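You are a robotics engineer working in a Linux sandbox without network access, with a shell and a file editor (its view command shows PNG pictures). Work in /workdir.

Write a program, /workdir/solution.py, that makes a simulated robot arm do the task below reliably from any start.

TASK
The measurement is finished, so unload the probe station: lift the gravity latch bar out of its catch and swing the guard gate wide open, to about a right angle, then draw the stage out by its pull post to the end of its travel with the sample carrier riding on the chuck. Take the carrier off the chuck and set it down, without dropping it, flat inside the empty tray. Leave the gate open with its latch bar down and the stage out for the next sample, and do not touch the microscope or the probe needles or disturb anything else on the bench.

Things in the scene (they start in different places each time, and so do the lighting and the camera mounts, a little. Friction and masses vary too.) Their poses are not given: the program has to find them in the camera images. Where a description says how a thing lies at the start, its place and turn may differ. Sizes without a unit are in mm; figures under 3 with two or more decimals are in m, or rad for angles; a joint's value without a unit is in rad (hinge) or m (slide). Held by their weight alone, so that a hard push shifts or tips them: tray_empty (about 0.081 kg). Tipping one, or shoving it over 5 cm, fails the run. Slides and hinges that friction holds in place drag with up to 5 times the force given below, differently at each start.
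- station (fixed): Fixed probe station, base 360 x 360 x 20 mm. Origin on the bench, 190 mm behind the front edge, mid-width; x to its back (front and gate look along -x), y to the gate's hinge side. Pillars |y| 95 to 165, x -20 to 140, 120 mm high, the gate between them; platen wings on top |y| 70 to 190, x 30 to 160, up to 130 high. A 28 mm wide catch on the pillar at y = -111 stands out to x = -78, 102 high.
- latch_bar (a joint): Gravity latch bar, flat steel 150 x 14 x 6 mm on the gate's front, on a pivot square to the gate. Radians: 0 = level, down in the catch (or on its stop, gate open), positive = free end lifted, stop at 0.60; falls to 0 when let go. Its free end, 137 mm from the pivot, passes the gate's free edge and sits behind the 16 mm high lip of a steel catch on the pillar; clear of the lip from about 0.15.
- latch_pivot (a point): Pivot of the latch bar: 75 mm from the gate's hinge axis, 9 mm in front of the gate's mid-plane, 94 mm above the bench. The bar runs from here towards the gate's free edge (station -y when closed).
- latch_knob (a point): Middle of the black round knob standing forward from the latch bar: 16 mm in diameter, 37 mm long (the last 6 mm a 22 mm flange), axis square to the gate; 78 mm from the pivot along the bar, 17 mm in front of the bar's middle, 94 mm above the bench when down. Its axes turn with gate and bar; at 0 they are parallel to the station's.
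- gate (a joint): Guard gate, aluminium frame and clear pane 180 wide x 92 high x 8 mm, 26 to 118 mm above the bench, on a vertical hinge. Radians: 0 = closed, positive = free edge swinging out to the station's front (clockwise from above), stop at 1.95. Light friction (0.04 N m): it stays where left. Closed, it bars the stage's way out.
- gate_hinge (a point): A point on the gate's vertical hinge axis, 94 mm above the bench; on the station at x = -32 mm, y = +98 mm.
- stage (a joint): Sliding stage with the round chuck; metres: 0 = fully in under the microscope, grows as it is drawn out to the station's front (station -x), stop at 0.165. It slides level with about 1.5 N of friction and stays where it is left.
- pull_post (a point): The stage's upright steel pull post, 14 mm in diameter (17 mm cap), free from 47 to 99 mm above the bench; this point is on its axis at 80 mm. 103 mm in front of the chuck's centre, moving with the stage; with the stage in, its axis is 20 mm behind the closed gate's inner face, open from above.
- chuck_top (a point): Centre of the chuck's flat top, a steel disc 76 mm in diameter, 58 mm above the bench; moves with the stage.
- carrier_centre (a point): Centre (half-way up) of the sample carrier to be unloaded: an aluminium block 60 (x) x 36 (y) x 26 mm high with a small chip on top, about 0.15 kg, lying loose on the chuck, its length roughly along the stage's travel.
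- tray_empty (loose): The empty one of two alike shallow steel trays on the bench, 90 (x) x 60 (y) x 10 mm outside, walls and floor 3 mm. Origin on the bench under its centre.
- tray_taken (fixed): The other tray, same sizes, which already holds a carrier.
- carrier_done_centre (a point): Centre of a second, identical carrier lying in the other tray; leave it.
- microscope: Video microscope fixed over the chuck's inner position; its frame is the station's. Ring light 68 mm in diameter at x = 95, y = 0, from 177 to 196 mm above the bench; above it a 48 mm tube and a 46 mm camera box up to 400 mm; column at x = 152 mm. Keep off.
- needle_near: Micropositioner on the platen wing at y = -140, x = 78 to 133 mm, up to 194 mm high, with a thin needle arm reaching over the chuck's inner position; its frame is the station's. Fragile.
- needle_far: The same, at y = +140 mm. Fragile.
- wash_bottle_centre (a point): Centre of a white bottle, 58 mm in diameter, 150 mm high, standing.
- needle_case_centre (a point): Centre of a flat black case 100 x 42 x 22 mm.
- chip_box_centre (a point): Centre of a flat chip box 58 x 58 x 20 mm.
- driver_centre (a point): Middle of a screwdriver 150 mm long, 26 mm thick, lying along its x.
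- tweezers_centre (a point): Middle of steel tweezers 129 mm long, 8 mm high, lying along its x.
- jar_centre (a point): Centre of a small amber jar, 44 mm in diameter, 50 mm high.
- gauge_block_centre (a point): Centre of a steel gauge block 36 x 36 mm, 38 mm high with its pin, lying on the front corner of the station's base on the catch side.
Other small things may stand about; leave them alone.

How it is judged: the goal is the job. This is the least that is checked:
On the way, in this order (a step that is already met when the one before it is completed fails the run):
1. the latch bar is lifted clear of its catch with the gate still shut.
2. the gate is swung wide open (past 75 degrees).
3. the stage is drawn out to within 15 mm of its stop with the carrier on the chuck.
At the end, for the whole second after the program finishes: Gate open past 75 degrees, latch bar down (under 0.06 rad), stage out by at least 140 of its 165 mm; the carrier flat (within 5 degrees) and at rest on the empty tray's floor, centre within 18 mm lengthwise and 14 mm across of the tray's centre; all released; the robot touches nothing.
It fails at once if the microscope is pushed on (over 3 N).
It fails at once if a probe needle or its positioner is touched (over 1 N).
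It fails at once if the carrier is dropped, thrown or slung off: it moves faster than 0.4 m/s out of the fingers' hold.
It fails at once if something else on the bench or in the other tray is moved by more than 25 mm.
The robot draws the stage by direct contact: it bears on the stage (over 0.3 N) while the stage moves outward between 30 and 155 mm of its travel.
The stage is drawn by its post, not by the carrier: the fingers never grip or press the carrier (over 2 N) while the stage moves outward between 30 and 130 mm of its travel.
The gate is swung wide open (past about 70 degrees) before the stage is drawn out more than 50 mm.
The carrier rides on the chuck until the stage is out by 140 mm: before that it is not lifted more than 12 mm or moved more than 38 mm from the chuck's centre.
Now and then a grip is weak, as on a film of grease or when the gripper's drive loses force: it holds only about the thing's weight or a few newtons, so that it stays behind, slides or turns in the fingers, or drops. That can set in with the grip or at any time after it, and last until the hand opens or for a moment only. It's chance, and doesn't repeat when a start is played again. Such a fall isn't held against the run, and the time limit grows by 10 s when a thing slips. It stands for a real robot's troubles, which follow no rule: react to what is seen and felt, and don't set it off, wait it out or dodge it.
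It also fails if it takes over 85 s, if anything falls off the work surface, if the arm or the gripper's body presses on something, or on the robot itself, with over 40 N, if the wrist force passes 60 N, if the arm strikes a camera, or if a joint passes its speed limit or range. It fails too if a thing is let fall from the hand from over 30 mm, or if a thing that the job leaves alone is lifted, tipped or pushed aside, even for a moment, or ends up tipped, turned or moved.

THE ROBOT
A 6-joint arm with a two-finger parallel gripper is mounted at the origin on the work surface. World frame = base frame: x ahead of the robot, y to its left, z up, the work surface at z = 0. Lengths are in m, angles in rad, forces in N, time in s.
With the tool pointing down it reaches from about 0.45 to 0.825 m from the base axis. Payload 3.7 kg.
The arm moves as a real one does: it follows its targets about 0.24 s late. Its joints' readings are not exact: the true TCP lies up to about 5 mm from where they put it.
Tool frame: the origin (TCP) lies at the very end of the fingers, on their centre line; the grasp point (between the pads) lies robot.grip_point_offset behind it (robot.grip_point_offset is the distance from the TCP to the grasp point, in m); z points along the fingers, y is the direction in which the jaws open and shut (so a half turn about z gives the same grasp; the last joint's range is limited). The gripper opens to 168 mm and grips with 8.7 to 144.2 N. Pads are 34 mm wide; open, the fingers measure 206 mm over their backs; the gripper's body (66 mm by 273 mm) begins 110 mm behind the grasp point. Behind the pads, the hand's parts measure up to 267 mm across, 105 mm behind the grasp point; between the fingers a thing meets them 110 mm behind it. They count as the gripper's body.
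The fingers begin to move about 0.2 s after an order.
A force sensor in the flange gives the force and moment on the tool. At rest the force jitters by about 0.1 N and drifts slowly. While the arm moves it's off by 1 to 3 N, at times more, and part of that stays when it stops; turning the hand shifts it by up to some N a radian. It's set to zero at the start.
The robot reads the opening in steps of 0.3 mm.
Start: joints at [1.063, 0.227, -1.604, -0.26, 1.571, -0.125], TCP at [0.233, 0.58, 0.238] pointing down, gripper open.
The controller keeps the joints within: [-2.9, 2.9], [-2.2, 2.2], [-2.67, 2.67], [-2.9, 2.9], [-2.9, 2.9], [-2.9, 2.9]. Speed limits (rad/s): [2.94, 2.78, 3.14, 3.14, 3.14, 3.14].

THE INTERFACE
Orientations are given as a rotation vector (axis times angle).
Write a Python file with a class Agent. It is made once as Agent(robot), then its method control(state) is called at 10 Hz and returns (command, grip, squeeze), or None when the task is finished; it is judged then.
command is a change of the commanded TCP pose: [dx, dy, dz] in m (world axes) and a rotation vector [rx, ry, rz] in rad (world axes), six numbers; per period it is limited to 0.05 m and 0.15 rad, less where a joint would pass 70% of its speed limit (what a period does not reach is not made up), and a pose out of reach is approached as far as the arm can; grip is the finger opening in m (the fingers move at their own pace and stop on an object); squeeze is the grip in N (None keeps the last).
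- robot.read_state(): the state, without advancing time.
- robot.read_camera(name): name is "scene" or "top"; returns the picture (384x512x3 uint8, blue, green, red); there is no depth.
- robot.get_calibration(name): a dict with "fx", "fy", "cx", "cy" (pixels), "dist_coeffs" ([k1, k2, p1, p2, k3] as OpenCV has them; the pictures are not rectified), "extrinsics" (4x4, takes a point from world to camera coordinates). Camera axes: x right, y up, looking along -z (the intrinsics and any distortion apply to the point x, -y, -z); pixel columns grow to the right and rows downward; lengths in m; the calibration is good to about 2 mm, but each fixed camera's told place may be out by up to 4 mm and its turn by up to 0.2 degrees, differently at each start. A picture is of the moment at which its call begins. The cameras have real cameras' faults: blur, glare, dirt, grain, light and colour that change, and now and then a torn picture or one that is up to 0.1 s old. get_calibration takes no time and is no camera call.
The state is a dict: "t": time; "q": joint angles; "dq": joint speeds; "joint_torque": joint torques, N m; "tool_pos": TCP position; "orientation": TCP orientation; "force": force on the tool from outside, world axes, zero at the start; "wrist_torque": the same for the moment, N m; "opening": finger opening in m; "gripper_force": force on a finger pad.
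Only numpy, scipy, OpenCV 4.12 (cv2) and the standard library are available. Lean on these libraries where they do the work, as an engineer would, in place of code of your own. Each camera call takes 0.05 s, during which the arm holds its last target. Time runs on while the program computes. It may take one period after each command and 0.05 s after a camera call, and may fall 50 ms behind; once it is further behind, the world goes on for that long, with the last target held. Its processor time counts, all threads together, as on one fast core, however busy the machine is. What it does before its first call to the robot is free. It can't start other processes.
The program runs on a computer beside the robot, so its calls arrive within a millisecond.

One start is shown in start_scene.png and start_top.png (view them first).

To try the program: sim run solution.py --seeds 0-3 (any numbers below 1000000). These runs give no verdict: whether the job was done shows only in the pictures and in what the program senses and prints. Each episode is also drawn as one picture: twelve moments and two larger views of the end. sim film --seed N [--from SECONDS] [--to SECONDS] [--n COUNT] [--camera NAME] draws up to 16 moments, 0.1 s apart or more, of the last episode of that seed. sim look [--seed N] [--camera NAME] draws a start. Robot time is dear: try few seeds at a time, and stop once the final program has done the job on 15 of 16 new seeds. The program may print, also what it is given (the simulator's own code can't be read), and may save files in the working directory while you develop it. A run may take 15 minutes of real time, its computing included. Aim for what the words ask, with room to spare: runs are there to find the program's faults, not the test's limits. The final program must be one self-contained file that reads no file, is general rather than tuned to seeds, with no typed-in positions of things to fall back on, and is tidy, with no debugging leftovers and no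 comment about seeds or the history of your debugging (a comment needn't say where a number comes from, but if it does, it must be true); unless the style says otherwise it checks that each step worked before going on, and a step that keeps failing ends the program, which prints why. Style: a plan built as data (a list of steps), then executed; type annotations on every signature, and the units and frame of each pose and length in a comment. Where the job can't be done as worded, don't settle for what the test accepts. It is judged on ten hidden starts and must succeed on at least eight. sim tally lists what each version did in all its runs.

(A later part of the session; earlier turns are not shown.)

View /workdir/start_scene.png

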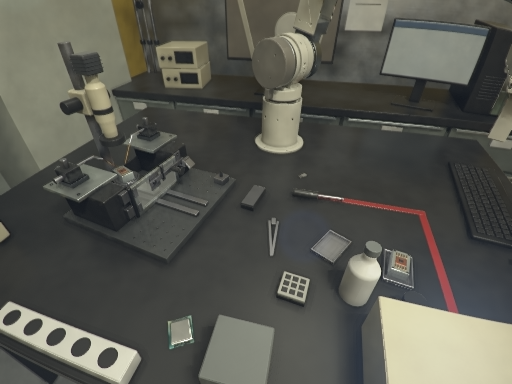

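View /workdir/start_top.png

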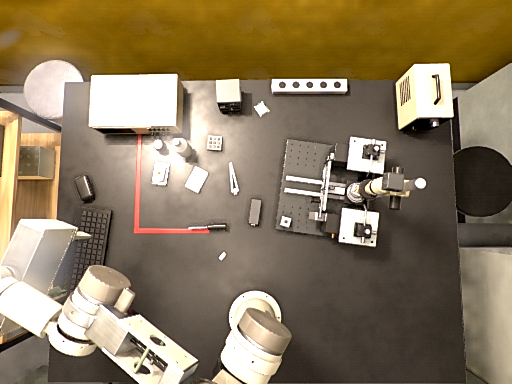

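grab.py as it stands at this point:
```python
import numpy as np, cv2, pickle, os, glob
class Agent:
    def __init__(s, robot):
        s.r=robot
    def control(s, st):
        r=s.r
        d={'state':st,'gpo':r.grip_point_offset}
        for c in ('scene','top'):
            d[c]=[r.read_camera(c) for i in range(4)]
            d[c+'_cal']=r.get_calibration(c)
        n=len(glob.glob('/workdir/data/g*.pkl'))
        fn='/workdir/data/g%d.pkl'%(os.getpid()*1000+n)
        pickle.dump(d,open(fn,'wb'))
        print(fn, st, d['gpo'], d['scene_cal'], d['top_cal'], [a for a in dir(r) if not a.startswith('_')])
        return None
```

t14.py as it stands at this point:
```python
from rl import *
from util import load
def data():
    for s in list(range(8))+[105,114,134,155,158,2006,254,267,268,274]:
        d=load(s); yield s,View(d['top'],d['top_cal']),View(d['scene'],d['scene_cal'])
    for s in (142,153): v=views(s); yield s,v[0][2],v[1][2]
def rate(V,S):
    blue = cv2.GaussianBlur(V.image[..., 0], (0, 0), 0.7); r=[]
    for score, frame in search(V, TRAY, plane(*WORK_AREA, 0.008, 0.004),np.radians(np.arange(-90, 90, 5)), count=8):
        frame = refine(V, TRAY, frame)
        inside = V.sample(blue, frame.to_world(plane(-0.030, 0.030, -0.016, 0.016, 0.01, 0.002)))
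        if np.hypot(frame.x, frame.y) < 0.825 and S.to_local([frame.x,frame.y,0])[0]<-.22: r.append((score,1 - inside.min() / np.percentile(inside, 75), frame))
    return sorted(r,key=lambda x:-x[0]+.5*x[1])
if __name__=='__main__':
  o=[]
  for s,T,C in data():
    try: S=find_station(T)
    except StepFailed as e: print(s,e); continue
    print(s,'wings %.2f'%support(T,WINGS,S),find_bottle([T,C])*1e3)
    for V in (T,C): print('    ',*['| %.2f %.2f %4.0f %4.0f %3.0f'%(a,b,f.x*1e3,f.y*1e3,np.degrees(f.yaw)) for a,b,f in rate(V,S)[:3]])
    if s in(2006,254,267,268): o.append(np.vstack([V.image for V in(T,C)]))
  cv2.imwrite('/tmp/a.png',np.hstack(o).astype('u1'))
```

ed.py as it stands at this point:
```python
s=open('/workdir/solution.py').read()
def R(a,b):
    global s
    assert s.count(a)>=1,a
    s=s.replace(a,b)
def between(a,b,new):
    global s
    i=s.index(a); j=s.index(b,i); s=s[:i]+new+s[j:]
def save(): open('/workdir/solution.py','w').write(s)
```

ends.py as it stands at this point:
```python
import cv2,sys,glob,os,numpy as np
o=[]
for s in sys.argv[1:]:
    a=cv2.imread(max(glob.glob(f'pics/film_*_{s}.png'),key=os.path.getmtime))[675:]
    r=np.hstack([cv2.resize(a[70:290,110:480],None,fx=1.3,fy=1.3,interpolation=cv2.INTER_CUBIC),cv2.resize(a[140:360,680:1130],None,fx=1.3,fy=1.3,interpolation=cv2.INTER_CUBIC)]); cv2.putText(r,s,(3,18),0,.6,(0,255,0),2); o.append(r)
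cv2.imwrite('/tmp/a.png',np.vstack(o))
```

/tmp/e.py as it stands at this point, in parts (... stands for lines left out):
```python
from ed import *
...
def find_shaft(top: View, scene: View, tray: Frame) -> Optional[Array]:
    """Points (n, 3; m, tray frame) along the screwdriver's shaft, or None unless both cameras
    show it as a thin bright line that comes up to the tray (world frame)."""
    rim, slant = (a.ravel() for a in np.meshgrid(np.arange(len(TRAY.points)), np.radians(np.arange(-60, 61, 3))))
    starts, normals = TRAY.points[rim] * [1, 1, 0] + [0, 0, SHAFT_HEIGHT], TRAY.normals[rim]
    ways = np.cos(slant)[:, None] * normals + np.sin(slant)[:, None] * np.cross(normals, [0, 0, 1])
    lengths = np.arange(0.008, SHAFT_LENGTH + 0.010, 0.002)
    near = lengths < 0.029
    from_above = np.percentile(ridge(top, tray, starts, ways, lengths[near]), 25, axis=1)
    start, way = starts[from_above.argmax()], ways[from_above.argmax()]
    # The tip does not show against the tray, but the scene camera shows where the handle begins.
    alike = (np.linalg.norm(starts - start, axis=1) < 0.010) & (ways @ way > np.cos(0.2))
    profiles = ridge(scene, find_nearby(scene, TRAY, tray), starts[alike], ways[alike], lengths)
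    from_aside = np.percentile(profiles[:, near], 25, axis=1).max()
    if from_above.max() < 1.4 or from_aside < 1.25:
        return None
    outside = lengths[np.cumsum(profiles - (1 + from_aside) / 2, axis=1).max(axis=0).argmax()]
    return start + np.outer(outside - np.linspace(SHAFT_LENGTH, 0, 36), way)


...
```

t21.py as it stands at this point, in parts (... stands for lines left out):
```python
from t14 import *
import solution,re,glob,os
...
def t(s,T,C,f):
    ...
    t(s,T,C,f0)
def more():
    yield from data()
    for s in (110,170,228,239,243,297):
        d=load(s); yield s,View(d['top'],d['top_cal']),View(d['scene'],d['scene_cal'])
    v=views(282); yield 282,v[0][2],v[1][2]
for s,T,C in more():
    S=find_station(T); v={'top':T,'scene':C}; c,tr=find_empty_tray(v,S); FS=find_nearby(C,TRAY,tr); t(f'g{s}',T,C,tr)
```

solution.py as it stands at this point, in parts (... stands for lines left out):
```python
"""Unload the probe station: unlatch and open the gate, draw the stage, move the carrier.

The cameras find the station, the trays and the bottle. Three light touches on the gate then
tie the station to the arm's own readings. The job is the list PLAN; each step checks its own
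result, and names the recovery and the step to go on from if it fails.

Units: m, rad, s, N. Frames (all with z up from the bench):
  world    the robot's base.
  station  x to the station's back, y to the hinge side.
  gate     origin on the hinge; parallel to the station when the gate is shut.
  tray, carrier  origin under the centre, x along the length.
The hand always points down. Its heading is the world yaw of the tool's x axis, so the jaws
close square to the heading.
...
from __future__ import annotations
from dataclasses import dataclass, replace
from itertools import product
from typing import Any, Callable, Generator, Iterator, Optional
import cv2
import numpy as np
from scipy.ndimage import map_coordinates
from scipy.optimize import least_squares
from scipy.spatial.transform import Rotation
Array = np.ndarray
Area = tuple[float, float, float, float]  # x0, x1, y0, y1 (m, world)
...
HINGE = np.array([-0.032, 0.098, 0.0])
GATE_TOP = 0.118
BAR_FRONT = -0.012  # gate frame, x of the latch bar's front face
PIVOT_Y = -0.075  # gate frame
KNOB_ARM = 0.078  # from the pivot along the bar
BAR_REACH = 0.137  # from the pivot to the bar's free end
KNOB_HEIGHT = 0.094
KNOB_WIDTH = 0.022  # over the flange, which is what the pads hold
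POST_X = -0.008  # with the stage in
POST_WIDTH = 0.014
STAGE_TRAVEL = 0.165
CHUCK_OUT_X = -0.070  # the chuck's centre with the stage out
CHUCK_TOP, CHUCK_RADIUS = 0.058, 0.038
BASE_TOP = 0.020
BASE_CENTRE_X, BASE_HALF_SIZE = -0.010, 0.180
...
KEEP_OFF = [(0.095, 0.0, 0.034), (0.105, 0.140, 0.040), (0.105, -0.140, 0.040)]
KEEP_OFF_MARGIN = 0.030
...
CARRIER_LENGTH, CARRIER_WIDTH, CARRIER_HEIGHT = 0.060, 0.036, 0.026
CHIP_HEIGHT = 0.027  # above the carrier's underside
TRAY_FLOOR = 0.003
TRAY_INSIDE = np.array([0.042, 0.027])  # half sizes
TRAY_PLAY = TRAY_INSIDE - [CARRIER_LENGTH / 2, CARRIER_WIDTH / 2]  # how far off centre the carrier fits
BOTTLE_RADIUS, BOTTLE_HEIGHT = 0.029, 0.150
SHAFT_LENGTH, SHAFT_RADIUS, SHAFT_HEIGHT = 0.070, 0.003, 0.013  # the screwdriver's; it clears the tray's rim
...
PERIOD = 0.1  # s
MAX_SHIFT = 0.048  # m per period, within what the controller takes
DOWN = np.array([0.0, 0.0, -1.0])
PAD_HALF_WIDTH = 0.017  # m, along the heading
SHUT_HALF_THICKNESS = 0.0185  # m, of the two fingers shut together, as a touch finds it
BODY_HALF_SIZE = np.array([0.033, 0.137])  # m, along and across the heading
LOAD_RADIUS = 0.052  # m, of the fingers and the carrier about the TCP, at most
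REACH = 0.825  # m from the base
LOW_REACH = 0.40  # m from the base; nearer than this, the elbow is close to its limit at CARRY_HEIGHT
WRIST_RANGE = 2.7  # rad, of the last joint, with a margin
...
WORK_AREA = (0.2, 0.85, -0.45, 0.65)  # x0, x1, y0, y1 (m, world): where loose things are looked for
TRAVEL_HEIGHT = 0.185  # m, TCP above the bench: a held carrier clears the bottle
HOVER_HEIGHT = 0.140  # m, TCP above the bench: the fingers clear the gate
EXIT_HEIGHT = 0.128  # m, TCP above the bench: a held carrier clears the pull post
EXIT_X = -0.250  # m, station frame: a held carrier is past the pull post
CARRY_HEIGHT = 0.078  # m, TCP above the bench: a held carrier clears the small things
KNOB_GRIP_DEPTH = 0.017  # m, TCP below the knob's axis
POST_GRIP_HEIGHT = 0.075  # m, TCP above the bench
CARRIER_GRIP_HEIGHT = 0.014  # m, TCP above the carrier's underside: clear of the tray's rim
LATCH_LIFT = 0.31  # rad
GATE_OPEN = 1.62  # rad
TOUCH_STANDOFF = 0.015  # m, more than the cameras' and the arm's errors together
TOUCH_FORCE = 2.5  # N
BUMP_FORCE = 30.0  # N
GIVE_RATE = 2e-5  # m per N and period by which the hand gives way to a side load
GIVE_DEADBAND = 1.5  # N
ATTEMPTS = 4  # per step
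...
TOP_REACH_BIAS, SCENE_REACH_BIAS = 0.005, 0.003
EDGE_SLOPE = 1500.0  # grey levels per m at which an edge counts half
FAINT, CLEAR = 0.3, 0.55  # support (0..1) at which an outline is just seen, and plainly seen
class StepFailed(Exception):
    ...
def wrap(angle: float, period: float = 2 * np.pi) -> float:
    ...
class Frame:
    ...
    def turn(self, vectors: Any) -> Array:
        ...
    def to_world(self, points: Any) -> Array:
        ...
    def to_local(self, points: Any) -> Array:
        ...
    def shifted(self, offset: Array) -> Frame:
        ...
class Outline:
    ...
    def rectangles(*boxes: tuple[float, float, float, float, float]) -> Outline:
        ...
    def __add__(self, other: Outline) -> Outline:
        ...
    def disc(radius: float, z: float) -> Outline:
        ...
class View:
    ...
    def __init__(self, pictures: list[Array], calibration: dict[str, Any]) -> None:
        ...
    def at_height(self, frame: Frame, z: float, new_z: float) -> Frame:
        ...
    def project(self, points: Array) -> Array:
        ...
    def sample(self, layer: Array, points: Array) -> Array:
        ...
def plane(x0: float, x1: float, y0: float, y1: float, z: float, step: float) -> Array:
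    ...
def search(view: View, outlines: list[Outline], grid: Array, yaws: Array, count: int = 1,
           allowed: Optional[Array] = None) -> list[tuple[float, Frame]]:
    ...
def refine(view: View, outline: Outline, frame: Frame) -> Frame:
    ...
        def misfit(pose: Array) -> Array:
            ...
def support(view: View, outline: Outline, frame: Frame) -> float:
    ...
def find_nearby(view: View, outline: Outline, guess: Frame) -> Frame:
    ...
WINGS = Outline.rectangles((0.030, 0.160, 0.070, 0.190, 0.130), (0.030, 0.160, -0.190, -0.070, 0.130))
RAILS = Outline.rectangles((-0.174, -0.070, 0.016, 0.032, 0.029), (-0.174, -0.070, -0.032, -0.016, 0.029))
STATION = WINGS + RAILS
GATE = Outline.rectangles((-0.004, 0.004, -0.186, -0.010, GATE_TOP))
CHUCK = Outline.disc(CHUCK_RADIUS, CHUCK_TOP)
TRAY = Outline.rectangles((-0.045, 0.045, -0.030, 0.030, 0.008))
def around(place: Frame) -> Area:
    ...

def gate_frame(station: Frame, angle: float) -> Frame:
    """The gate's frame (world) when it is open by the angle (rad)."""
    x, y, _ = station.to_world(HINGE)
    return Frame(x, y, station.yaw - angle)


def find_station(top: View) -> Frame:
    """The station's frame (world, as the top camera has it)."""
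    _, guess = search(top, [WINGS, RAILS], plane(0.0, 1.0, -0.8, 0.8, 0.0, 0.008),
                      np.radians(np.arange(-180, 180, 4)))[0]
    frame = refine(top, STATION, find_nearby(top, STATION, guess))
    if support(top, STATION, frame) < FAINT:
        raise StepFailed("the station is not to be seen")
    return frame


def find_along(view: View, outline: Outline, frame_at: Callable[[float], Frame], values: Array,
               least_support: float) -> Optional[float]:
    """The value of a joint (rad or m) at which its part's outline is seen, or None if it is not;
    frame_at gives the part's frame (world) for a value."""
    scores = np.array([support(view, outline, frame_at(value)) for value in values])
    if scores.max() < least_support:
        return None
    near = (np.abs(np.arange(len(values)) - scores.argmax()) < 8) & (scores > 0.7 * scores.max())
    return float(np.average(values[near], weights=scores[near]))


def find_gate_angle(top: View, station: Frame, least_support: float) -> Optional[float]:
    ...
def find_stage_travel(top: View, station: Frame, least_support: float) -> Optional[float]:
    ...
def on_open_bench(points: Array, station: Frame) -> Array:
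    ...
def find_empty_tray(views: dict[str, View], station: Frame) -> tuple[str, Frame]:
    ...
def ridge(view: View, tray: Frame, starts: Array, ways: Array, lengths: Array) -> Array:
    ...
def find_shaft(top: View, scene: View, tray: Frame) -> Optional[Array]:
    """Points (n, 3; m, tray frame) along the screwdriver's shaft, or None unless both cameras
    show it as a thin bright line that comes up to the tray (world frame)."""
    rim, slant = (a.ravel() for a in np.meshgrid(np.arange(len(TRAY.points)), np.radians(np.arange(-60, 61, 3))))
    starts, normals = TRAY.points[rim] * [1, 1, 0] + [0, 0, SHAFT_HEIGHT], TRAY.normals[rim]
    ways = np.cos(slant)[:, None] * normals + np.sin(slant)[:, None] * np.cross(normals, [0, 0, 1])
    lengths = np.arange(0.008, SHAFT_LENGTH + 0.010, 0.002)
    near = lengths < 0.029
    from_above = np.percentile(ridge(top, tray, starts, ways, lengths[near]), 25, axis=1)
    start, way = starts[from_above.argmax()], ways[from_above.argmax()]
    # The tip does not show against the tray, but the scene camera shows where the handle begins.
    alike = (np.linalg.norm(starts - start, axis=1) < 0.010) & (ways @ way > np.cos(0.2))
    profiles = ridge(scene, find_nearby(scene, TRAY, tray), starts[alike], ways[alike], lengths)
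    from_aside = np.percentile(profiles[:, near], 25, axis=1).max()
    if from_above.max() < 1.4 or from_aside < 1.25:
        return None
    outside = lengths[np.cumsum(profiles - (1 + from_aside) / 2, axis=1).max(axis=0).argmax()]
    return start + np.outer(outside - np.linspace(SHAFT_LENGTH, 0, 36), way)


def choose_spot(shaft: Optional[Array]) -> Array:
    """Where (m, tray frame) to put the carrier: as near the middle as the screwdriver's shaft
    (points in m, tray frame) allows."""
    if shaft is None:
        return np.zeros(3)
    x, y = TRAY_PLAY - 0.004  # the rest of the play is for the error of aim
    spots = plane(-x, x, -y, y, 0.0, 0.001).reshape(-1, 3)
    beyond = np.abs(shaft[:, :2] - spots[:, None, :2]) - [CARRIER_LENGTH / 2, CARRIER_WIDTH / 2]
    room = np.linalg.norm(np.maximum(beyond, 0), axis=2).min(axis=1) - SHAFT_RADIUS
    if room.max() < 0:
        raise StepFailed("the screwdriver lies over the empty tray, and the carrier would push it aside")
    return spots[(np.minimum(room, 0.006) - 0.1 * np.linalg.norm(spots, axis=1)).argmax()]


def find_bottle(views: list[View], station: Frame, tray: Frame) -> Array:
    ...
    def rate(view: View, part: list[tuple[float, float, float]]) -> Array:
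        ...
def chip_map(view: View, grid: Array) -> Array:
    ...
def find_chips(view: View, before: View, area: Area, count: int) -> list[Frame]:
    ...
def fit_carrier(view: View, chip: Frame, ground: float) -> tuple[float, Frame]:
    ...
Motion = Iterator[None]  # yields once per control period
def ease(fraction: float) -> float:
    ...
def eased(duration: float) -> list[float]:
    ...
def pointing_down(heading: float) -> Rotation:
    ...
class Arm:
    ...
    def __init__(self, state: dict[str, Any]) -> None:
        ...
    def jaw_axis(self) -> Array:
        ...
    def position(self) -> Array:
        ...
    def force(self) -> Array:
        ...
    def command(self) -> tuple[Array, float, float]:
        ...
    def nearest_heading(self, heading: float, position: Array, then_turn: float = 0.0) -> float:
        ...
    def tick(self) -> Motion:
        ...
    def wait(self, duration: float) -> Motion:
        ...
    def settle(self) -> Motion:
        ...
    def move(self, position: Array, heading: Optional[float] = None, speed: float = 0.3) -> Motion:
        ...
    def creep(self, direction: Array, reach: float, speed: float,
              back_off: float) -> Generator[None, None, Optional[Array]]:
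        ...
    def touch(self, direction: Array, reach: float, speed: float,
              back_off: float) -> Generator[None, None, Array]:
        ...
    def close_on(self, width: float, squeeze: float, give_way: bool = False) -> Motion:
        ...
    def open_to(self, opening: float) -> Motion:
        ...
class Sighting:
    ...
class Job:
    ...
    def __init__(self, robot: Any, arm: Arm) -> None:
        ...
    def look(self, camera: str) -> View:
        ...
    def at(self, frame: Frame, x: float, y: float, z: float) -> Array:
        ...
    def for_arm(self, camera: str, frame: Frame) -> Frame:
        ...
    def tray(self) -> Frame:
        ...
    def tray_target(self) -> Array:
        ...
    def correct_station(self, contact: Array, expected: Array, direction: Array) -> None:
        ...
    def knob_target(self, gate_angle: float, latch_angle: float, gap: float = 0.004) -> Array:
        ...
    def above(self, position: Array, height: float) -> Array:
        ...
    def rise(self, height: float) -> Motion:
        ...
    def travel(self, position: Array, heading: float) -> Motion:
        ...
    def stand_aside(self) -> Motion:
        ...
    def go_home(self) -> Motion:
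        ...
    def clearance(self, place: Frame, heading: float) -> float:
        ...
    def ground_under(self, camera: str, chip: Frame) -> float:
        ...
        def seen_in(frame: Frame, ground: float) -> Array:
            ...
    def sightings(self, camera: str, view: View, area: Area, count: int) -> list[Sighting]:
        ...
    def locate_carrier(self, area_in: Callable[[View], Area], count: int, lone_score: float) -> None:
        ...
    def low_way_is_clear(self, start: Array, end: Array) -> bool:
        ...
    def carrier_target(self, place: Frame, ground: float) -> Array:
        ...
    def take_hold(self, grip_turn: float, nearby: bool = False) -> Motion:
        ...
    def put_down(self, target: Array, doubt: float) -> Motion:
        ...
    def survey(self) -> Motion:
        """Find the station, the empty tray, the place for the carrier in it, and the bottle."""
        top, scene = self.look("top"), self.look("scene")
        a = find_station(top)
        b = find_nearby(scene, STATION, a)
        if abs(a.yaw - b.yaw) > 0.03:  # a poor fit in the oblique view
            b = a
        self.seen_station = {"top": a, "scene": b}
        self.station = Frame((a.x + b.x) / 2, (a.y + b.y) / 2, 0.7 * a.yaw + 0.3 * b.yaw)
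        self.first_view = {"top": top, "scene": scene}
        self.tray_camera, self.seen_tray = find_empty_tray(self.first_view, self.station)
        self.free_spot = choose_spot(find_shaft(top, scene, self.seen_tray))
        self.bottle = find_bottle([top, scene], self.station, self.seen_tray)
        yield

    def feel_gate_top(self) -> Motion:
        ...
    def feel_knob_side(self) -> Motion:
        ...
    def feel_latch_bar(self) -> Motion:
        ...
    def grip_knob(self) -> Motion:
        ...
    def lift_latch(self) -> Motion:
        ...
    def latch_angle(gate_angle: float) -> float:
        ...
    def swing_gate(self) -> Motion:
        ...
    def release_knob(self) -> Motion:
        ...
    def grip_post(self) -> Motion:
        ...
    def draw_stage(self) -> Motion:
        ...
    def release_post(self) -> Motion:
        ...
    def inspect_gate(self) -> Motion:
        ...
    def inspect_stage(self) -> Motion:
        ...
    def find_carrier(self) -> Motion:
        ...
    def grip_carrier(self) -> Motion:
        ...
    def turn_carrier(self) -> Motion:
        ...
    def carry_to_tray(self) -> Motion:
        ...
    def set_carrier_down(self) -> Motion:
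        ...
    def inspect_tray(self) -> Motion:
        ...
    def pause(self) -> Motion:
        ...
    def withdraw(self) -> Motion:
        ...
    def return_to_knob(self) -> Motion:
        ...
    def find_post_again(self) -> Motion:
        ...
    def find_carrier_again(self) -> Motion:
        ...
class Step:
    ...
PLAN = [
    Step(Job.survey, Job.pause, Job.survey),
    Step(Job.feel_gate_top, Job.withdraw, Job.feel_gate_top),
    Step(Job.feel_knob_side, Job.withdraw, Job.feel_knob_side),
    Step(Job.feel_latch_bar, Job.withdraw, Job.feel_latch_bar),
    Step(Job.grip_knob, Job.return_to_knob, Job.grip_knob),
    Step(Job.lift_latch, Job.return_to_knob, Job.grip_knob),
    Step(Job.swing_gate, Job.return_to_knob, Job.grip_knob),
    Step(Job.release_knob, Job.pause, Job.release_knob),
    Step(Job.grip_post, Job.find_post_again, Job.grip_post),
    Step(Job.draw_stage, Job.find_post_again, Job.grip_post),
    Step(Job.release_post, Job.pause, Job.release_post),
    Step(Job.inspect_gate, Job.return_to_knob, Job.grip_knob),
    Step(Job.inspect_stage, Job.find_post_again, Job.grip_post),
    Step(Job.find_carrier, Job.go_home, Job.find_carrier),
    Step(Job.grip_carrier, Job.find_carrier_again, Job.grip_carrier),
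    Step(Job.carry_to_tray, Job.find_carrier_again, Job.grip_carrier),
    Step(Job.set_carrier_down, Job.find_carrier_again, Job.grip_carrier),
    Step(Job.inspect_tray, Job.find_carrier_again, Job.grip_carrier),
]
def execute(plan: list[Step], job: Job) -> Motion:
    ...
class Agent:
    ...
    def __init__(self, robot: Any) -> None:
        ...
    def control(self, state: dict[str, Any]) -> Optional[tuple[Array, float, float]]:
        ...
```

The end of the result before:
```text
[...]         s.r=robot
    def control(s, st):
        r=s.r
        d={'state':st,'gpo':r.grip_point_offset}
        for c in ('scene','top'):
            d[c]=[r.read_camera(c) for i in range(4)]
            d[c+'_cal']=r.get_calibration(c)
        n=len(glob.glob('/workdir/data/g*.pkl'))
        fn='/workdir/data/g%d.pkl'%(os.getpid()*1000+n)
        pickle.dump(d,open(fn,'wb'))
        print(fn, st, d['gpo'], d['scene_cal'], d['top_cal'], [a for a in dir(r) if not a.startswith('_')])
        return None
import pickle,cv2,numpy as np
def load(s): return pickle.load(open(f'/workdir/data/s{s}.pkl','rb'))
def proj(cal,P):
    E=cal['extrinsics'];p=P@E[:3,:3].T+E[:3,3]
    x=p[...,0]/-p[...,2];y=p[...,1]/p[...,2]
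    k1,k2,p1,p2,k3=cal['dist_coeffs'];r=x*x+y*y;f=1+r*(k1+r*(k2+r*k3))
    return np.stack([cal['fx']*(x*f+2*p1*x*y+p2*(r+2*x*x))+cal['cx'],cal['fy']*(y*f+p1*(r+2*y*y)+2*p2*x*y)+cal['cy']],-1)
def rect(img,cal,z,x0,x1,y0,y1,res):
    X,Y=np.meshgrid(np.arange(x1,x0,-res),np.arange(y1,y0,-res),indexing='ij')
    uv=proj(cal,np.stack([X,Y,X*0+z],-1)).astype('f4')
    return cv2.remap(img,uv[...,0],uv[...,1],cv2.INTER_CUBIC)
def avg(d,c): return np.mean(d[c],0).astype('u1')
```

```bash
cd /workdir && for s in 3004 3007; do sim run grab.py --seeds $s >/dev/null; mv data/g*.pkl data/s$s.pkl; done; cat > t22.py <<'EOF'
from t14 import *
import solution
d=load(3004); T,C=View(d['top'],d['top_cal']),View(d['scene'],d['scene_cal'])
S=find_station(T); c,tr=find_empty_tray({'top':T,'scene':C},S); p=find_shaft(T,C,tr); print(p[0]*1e3,p[-1]*1e3,choose_spot(p))
o=[]
for V,f in ((T,tr),(C,find_nearby(C,TRAY,tr))):
    im=V.sample(V.image,f.to_world(plane(-.12,.12,-.17,.07,.013,.0005))).astype('u1').copy()
    for q in np.vstack([p[::5],TRAY.points[::2]]): cv2.circle(im,(int(q[0]*2e3+240.5),int(q[1]*2e3+340.5)),1,(0,255,0))
    o.append(im[:480,:480])
d=load(3007); T,C=View(d['top'],d['top_cal']),View(d['scene'],d['scene_cal'])
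solution.FAINT=0; S=find_station(T); b=find_nearby(C,STATION,S); print(support(T,STATION,S),support(C,STATION,b),S,b)
cv2.imwrite('/tmp/a.png',np.vstack([np.pad(np.hstack(o),((0,0),(0,64),(0,0))),np.hstack([T.image,C.image]).astype('u1')]))
EOF
python3 t22.py
```

View /tmp/a.png

```text
Traceback (most recent call last):
  File "/workdir/t22.py", line 4, in <module>
    S=find_station(T); c,tr=find_empty_tray({'top':T,'scene':C},S); p=find_shaft(T,C,tr); print(p[0]*1e3,p[-1]*1e3,choose_spot(p))
                                                                                                ~^^^
TypeError: 'NoneType' object is not subscriptable
```

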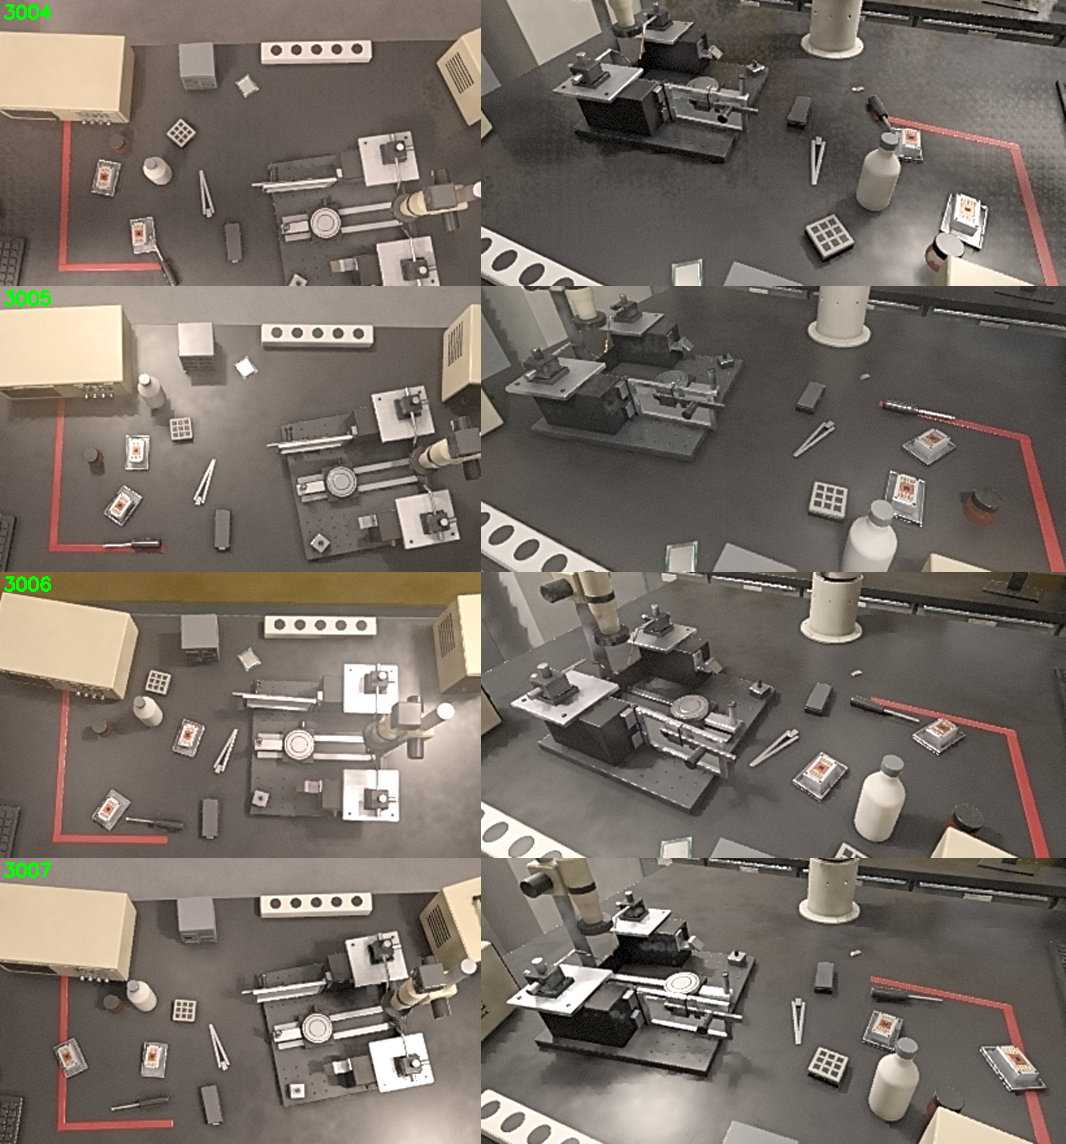

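```bash
cd /workdir && sed -i 's/p=find_shaft(T,C,tr); print.*/p=np.zeros((1,3))/' t22.py && python3 t22.py
```

View /tmp/a.png

```text
0.5850638151168823 0.7274996638298035 Frame(x=np.float64(0.5735902529922035), y=np.float64(-0.26882296771577496), yaw=np.float64(-1.4115210037902803)) Frame(x=np.float64(0.5706814788647417), y=np.float64(-0.26994398267935255), yaw=np.float64(-1.4077156249505893))
```

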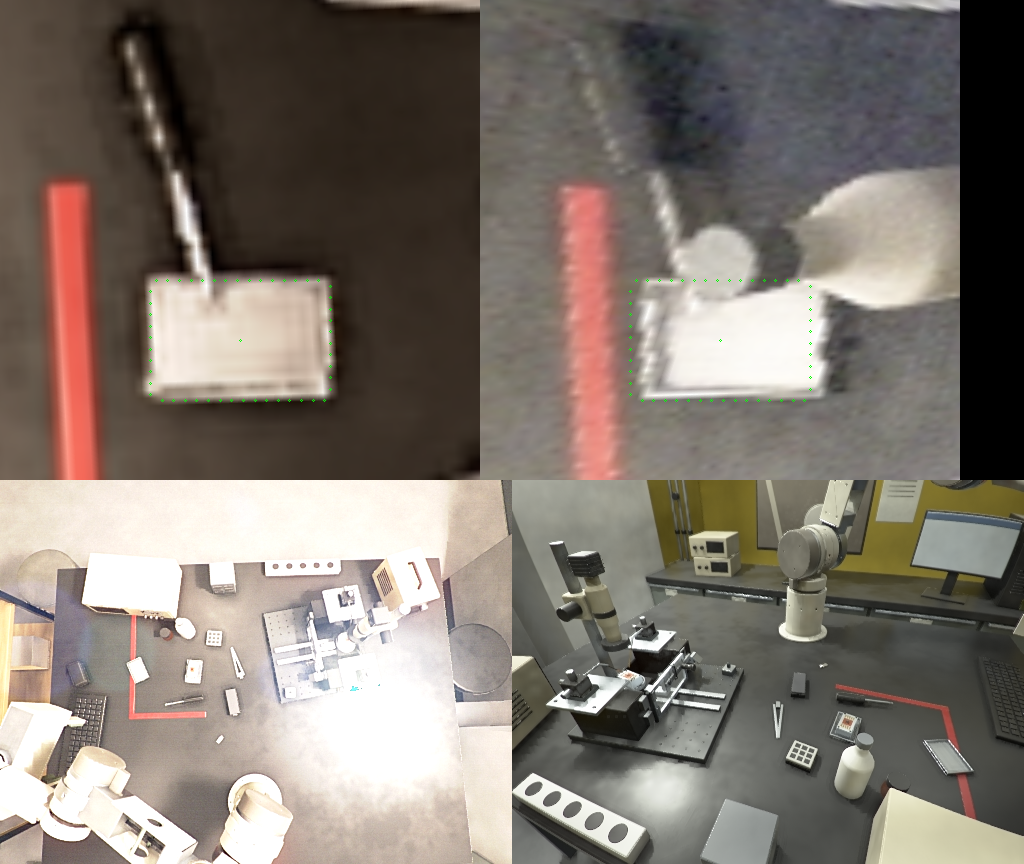

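```bash
cd /workdir && cat > /tmp/e.py <<'EOF'
from ed import *
R('''    near = lengths < 0.029
    from_above = np.percentile(ridge(top, tray, starts, ways, lengths[near]), 25, axis=1)
''','''    from_above = np.percentile(ridge(top, tray, starts, ways, lengths[lengths < 0.029]), 25, axis=1)
''')
R('''    from_aside = np.percentile(profiles[:, near], 25, axis=1).max()
    if from_above.max() < 1.4 or from_aside < 1.25:
        return None
    outside = lengths[np.cumsum(profiles - (1 + from_aside) / 2, axis=1).max(axis=0).argmax()]
''','''    from_aside = np.percentile(profiles, 80, axis=1).max()  # the bottle may hide part of it
    if from_above.max() < 1.4 or from_aside < 1.2:
        return None
    runs = np.cumsum(profiles - (1 + from_aside) / 2, axis=1)
    outside = lengths[(runs - np.minimum.accumulate(runs, axis=1)).max(axis=0).argmax()]
''')
save()
EOF
PYTHONPATH=. python3 /tmp/e.py; sed -i 's/(110,170,228,239,243,297)/(110,170,228,239,243,297,3004,3007)/' t21.py; python3 t21.py; cat > t23.py <<'EOF'
from t14 import *
for s in (3007,239,297,170):
  d=load(s); C=View(d['scene'],d['scene_cal'])
  for ims in [d['top']]+[[i] for i in d['top']]:
    T=View(ims,d['top_cal'])
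    r=search(T,[WINGS,RAILS],plane(0.0, 1.0, -0.8, 0.8, 0.0, 0.008),np.radians(np.arange(-180, 180, 4)),3)
    print(s,*['| %.2f %4.0f %4.0f %4.0f top %.2f sc %.2f'%(a,f.x*1e3,f.y*1e3,np.degrees(f.yaw),support(T,STATION,g),support(C,STATION,find_nearby(C,STATION,g))) for a,f in r for g in [refine(T,STATION,find_nearby(T,STATION,f))]])
EOF
python3 t23.py
```

```text
100 1.22 1.04 none
123 1.21 1.00 none
153 1.38 1.69 none
160 1.21 1.33 none
193 1.82 1.60 [ 31.9 -16.7  13. ] [-7.  3.  0.]
202 1.21 1.22 none
206 1.61 1.46 [-38.    2.1  13. ] [ 1. -0.  0.]
212 1.29 1.30 none
217 1.45 1.60 [50.6 25.  13. ] [-0. -0.  0.]
220 2.14 1.19 none
221 1.31 1.33 none
246 1.28 1.42 none
259 2.21 1.73 [ -6.5 -16.5  13. ] [-0.  5.  0.]
263 1.24 1.37 none
273 1.25 1.42 none
275 2.70 1.52 [-12.6 -22.   13. ] [-0.  5.  0.]
278 2.27 1.43 [-30.1   0.9  13. ] [8. 5. 0.]
282 2.21 1.43 [ 2.3  9.9 13. ] refuse
291 2.45 1.67 [-15.4 -11.7  13. ] refuse
296 2.30 1.87 [-13.1  -8.   13. ] refuse
298 1.20 1.50 none
g6 2.02 1.23 [-37.   -6.8  13. ] [ 2. -0.  0.]
g7 3.75 1.62 [42.5 -9.2 13. ] [-2.  2.  0.]
g153 1.30 1.69 none
g3004 3.83 1.49 [-14.7 -14.5  13. ] refuse
g282 2.18 1.45 [-7.3 11.1 13. ] refuse
3007 | 0.41  576 -272  -80 top 0.59 sc 0.73 | 0.26  360  176  -88 top 0.20 sc 0.08 | 0.26  536  -48  100 top 0.28 sc 0.32
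3007 | 0.23  360  176  -88 top 0.17 sc 0.08 | 0.23  576 -272  -80 top 0.35 sc 0.73 | 0.21  856 -256  -96 top 0.09 sc 0.16
3007 | 0.51  576 -272  -80 top 0.67 sc 0.73 | 0.31  536  -48  100 top 0.30 sc 0.34 | 0.28  360  176  -88 top 0.20 sc 0.08
3007 | 0.53  576 -272  -80 top 0.69 sc 0.73 | 0.32  536  -48  100 top 0.31 sc 0.33 | 0.28  368  168  -84 top 0.18 sc 0.11
3007 | 0.24  360  176  -88 top 0.22 sc 0.08 | 0.23  576 -272  -80 top 0.34 sc 0.73 | 0.22  856 -272  -96 top 0.17 sc 0.17
239 | 0.28  384 -392  -92 top 0.37 sc 0.56 | 0.27  704  416   -4 top 0.17 sc 0.19 | 0.26  256  424 -176 top 0.15 sc 0.05
239 | 0.54  384 -384  -88 top 0.65 sc 0.56 | 0.30  376 -144   92 top 0.27 sc 0.24 | 0.29  704  416   -4 top 0.19 sc 0.16
239 | 0.26  384 -392  -92 top 0.33 sc 0.56 | 0.26  704  416   -4 top 0.16 sc 0.19 | 0.25  256  424 -176 top 0.14 sc 0.08
239 | 0.29  376 -408  -96 top 0.35 sc 0.56 | 0.27  632 -528   -4 top 0.26 sc 0.06 | 0.27  704  416   -4 top 0.15 sc 0.18
239 | 0.27  408 -424  -80 top 0.15 sc 0.22 | 0.27  704  416   -4 top 0.19 sc 0.17 | 0.26  384 -184   92 top 0.27 sc 0.18
297 | 0.47  528 -264  -92 top 0.61 sc 0.70 | 0.33  536  -64   88 top 0.33 sc 0.29 | 0.27  904 -432  -92 top 0.25 sc 0.09
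297 | 0.47  528 -264  -92 top 0.61 sc 0.70 | 0.33  536  -64   88 top 0.33 sc 0.29 | 0.27  904 -432  -92 top 0.25 sc 0.09
297 | 0.47  528 -264  -92 top 0.61 sc 0.70 | 0.33  536  -64   88 top 0.33 sc 0.29 | 0.26  904 -432  -92 top 0.25 sc 0.09
297 | 0.47  528 -264  -92 top 0.61 sc 0.70 | 0.33  536  -64   88 top 0.33 sc 0.28 | 0.27  904 -432  -92 top 0.25 sc 0.09
297 | 0.47  528 -264  -92 top 0.61 sc 0.70 | 0.33  536  -64   88 top 0.32 sc 0.29 | 0.27  904 -432  -92 top 0.25 sc 0.09
170 | 0.47  440 -328  -72 top 0.63 sc 0.55 | 0.29  368 -104  108 top 0.22 sc 0.27 | 0.28  752  432   -4 top 0.36 sc 0.07
170 | 0.47  440 -328  -72 top 0.64 sc 0.55 | 0.29  368 -104  108 top 0.25 sc 0.27 | 0.28  752  432   -4 top 0.35 sc 0.07
170 | 0.39  440 -328  -72 top 0.55 sc 0.55 | 0.28  752  432   -4 top 0.36 sc 0.07 | 0.25  160  656   76 top 0.31 sc 0.06
170 | 0.47  440 -328  -72 top 0.63 sc 0.55 | 0.29  376 -104  104 top 0.26 sc 0.24 | 0.28  752  432   -4 top 0.36 sc 0.07
170 | 0.47  440 -328  -72 top 0.64 sc 0.55 | 0.29  368 -104  108 top 0.25 sc 0.26 | 0.28  752  432   -4 top 0.37 sc 0.07
```

```bash
cd /workdir && cat > /tmp/e.py <<'EOF'
from ed import *
R("profiles - (1 + from_aside) / 2","profiles - (0.6 + 0.4 * from_aside)")
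R("np.linspace(SHAFT_LENGTH, 0, 36)","np.linspace(SHAFT_LENGTH - SHAFT_RADIUS, 0, 36)")
between("def find_station(","def find_along(",'''def find_station(top: View, scene: View) -> tuple[Frame, Frame]:
    """The station's frame (world) as the top camera and as the scene camera has it. Glare can
    make other things look likelier from above, so both cameras judge the few best places."""
    fits = []
    for _, guess in search(top, [WINGS, RAILS], plane(0.0, 1.0, -0.8, 0.8, 0.0, 0.008),
                           np.radians(np.arange(-180, 180, 4)), 3):
        a = refine(top, STATION, find_nearby(top, STATION, guess))
        b = find_nearby(scene, STATION, a)
        fits.append(((support(top, STATION, a) + support(scene, STATION, b)) / 2, a, b))
    score, a, b = max(fits, key=lambda fit: fit[0])
    if score < 0.4:
        raise StepFailed("the station is not to be seen")
    return a, (b if abs(a.yaw - b.yaw) < 0.03 else a)  # the oblique view's fit is the poorer one


''')
R('''        a = find_station(top)
        b = find_nearby(scene, STATION, a)
        if abs(a.yaw - b.yaw) > 0.03:  # a poor fit in the oblique view
            b = a
''','''        a, b = find_station(top, scene)
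''')
save()
EOF
PYTHONPATH=. python3 /tmp/e.py; awk 'length>120' solution.py; sed -i 's/S=find_station(T); v=/S,b=find_station(T,C); print("   st",s,"%.2f %.2f"%(support(T,STATION,S),support(C,STATION,b))); v=/' t21.py; python3 t21.py | grep -v none
```

```text
193 1.82 1.60 [ 30.4 -21.4  13. ] [-3.  5.  0.]
206 1.61 1.46 [-39.5  -0.5  13. ] [-0. -0.  0.]
217 1.45 1.60 [55.3 23.2 13. ] [-0. -0.  0.]
259 2.21 1.73 [-12.5 -38.7  13. ] [-0. -0.  0.]
275 2.70 1.52 [-12.8 -25.   13. ] [-0.  2.  0.]
278 2.27 1.43 [-28.8  -3.9  13. ] [8. 5. 0.]
282 2.21 1.43 [ 2.4  6.9 13. ] refuse
291 2.45 1.67 [-14.2 -14.5  13. ] refuse
296 2.30 1.87 [-13.1 -11.   13. ] refuse
   st 0 0.90 0.66
   st 1 0.92 0.52
   st 2 0.90 0.65
   st 3 0.92 0.62
   st 4 0.92 0.71
   st 5 0.87 0.72
   st 6 0.91 0.76
g6 2.02 1.23 [-40.3 -10.5  13. ] [-0. -0.  0.]
   st 7 0.92 0.64
g7 3.75 1.62 [ 40.  -13.5  13. ] [-2.  2.  0.]
   st 105 0.93 0.56
   st 114 0.93 0.57
   st 134 0.77 0.63
   st 155 0.82 0.63
   st 158 0.91 0.54
   st 2006 0.92 0.60
   st 254 0.90 0.67
   st 267 0.84 0.60
   st 268 0.91 0.67
   st 274 0.91 0.56
   st 142 0.93 0.56
   st 153 0.92 0.67
   st 110 0.65 0.60
   st 170 0.63 0.55
   st 228 0.75 0.57
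   st 239 0.37 0.56
   st 243 0.64 0.58
   st 297 0.61 0.70
   st 3004 0.93 0.65
g3004 3.83 1.49 [-15.5 -17.4  13. ] [-0.  5.  0.]
   st 3007 0.59 0.73
   st 282 0.92 0.55
g282 2.18 1.45 [-6.2  6.2 13. ] refuse
```

```bash
cd /workdir && sed -i 's/np.minimum(room, 0.006)/np.minimum(room, 0.009)/' solution.py && python3 t21.py | grep -v 'none\|  st'; sim run solution.py --seeds 3004 | grep -v drawn; sim tally | tail -1
```

```text
193 1.82 1.60 [ 30.4 -21.4  13. ] [-8.  5.  0.]
206 1.61 1.46 [-39.5  -0.5  13. ] [ 3. -0.  0.]
217 1.45 1.60 [55.3 23.2 13. ] [-0. -0.  0.]
259 2.21 1.73 [-12.5 -38.7  13. ] [-0. -0.  0.]
275 2.70 1.52 [-12.8 -25.   13. ] [-0.  5.  0.]
278 2.27 1.43 [-28.8  -3.9  13. ] [8. 5. 0.]
282 2.21 1.43 [ 2.4  6.9 13. ] refuse
291 2.45 1.67 [-14.2 -14.5  13. ] refuse
296 2.30 1.87 [-13.1 -11.   13. ] refuse
g6 2.02 1.23 [-40.3 -10.5  13. ] [ 2. -0.  0.]
g7 3.75 1.62 [ 40.  -13.5  13. ] [-5.  3.  0.]
g3004 3.83 1.49 [-15.5 -17.4  13. ] [-0.  5.  0.]
g282 2.18 1.45 [-6.2  6.2 13. ] refuse
seed 3004: ran (55.66 s, 1.11 s of it while the program computed)
  peaks (forces smoothed over 0.04 s; joint_speed as a share of its limit): {'wrist_N': 18.6, 'joint_speed': 0.47}
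  printed:
    The carrier is off the tray's centre by 0.1 mm along, 5.1 mm across.
    Done: gate open, stage out, carrier in the tray.
1 run
version 20, solution.py as it stands: 1 runs, on seeds 3004; peak wrist force 19 N, highest fall 0 mm, largest shift of a thing to be left alone 17 mm
```

```bash
cd /workdir && sed -i 's/np.linspace(SHAFT_LENGTH - SHAFT_RADIUS, 0, 36)/np.linspace(SHAFT_LENGTH, 0, 36)/' solution.py && python3 - <<'EOF'
from ed import *
R('''The cameras find the station, the trays and the bottle. Three light touches on the gate then
tie the station to the arm's own readings. The job is the list PLAN; each step checks its own
result, and names the recovery and the step to go on from if it fails.
''','''The cameras find the station, the trays and the bottle. Three light touches on the gate then
tie the station to the arm's own readings. The job is the list PLAN; each step checks its own
result, and names the recovery and the step to go on from if it fails. If the screwdriver lies
so far over the empty tray that the carrier cannot pass it, the program says so and moves nothing.
''')
save()
EOF
python3 t21.py | grep -v 'none\|  st'; sim run solution.py --seeds 4000-4003 | grep -v drawn; sim tally | tail -1; python3 ends.py 4000 4001 4002 4003
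```

View /tmp/a.png

```text
193 1.82 1.60 [ 31.3 -18.6  13. ] [-8.  5.  0.]
206 1.61 1.46 [-38.    2.1  13. ] [ 4. -0.  0.]
217 1.45 1.60 [52.5 24.3 13. ] [-0. -0.  0.]
259 2.21 1.73 [-11.7 -35.8  13. ] [-0. -0.  0.]
275 2.70 1.52 [-12.6 -22.   13. ] [-0.  5.  0.]
278 2.27 1.43 [-29.5  -1.   13. ] [8. 5. 0.]
282 2.21 1.43 [ 2.3  9.9 13. ] refuse
291 2.45 1.67 [-15.4 -11.7  13. ] refuse
296 2.30 1.87 [-13.1  -8.   13. ] refuse
g6 2.02 1.23 [-38.3  -8.3  13. ] [ 4. -0.  0.]
g7 3.75 1.62 [ 41.5 -10.9  13. ] [-5.  3.  0.]
g3004 3.83 1.49 [-14.7 -14.5  13. ] refuse
g282 2.18 1.45 [-6.9  9.1 13. ] refuse
seed 4000: ran (54.91 s, 1.06 s of it while the program computed)
  peaks (forces smoothed over 0.04 s; joint_speed as a share of its limit): {'wrist_N': 16.93, 'joint_speed': 0.42}
  printed:
    The carrier is off the tray's centre by 1.8 mm along, 1.4 mm across.
    Done: gate open, stage out, carrier in the tray.
seed 4001: ran (55.72 s, 1.17 s of it while the program computed)
  peaks (forces smoothed over 0.04 s; joint_speed as a share of its limit): {'wrist_N': 25.23, 'joint_speed': 0.41}
  printed:
    The carrier is off the tray's centre by -0.7 mm along, 0.9 mm across.
    Done: gate open, stage out, carrier in the tray.
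seed 4002: ran (54.86 s, 1.11 s of it while the program computed)
  peaks (forces smoothed over 0.04 s; joint_speed as a share of its limit): {'wrist_N': 15.18, 'joint_speed': 0.38}
  printed:
    The carrier is off the tray's centre by 1.9 mm along, 2.9 mm across.
    Done: gate open, stage out, carrier in the tray.
seed 4003: ran (54.07 s, 1.12 s of it while the program computed)
  peaks (forces smoothed over 0.04 s; joint_speed as a share of its limit): {'wrist_N': 20.95, 'joint_speed': 0.48}
  printed:
    The carrier is off the tray's centre by 0.6 mm along, 1.3 mm across.
    Done: gate open, stage out, carrier in the tray.
4 run
version 21, solution.py as it stands: 4 runs, on seeds 4000-4003; peak wrist force 25 N, highest fall 0 mm, largest shift of a thing to be left alone 0 mm
```

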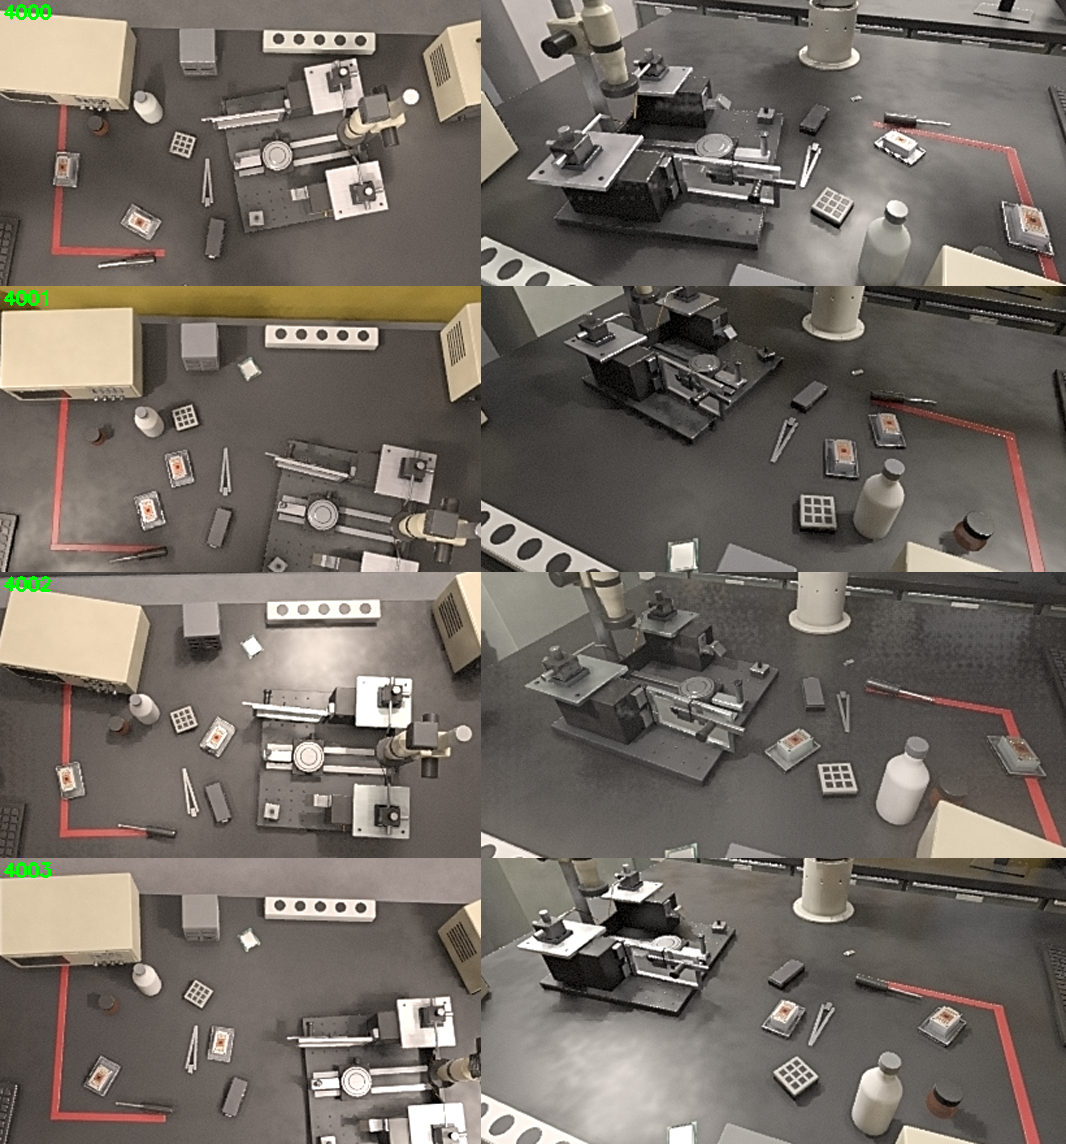

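```bash
cd /workdir && sim run solution.py --seeds 4004-4007 | grep -v drawn; sim tally | tail -1; python3 ends.py 4004 4005 4006 4007
```

View /tmp/a.png

```text
seed 4004: ran (54.64 s, 1.09 s of it while the program computed)
  peaks (forces smoothed over 0.04 s; joint_speed as a share of its limit): {'wrist_N': 16.25, 'joint_speed': 0.39}
  printed:
    The carrier is off the tray's centre by -0.2 mm along, 1.9 mm across.
    Done: gate open, stage out, carrier in the tray.
seed 4005: ran (55.24 s, 1.19 s of it while the program computed)
  peaks (forces smoothed over 0.04 s; joint_speed as a share of its limit): {'wrist_N': 26.33, 'joint_speed': 0.48}
  printed:
    The carrier is off the tray's centre by 3.5 mm along, -0.2 mm across.
    Done: gate open, stage out, carrier in the tray.
seed 4006: ran (55.72 s, 1.17 s of it while the program computed)
  peaks (forces smoothed over 0.04 s; joint_speed as a share of its limit): {'wrist_N': 16.56, 'joint_speed': 0.4}
  printed:
    The carrier is off the tray's centre by -1.8 mm along, 2.3 mm across.
    Done: gate open, stage out, carrier in the tray.
seed 4007: ran (61.62 s, 1.17 s of it while the program computed)
  peaks (forces smoothed over 0.04 s; joint_speed as a share of its limit): {'wrist_N': 14.2, 'joint_speed': 0.42}
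  printed:
    The carrier is off the tray's centre by -0.8 mm along, 1.6 mm across.
    Done: gate open, stage out, carrier in the tray.
4 run
version 21, solution.py as it stands: 8 runs, on seeds 4000-4007; peak wrist force 26 N, highest fall 0 mm, largest shift of a thing to be left alone 0 mm
```

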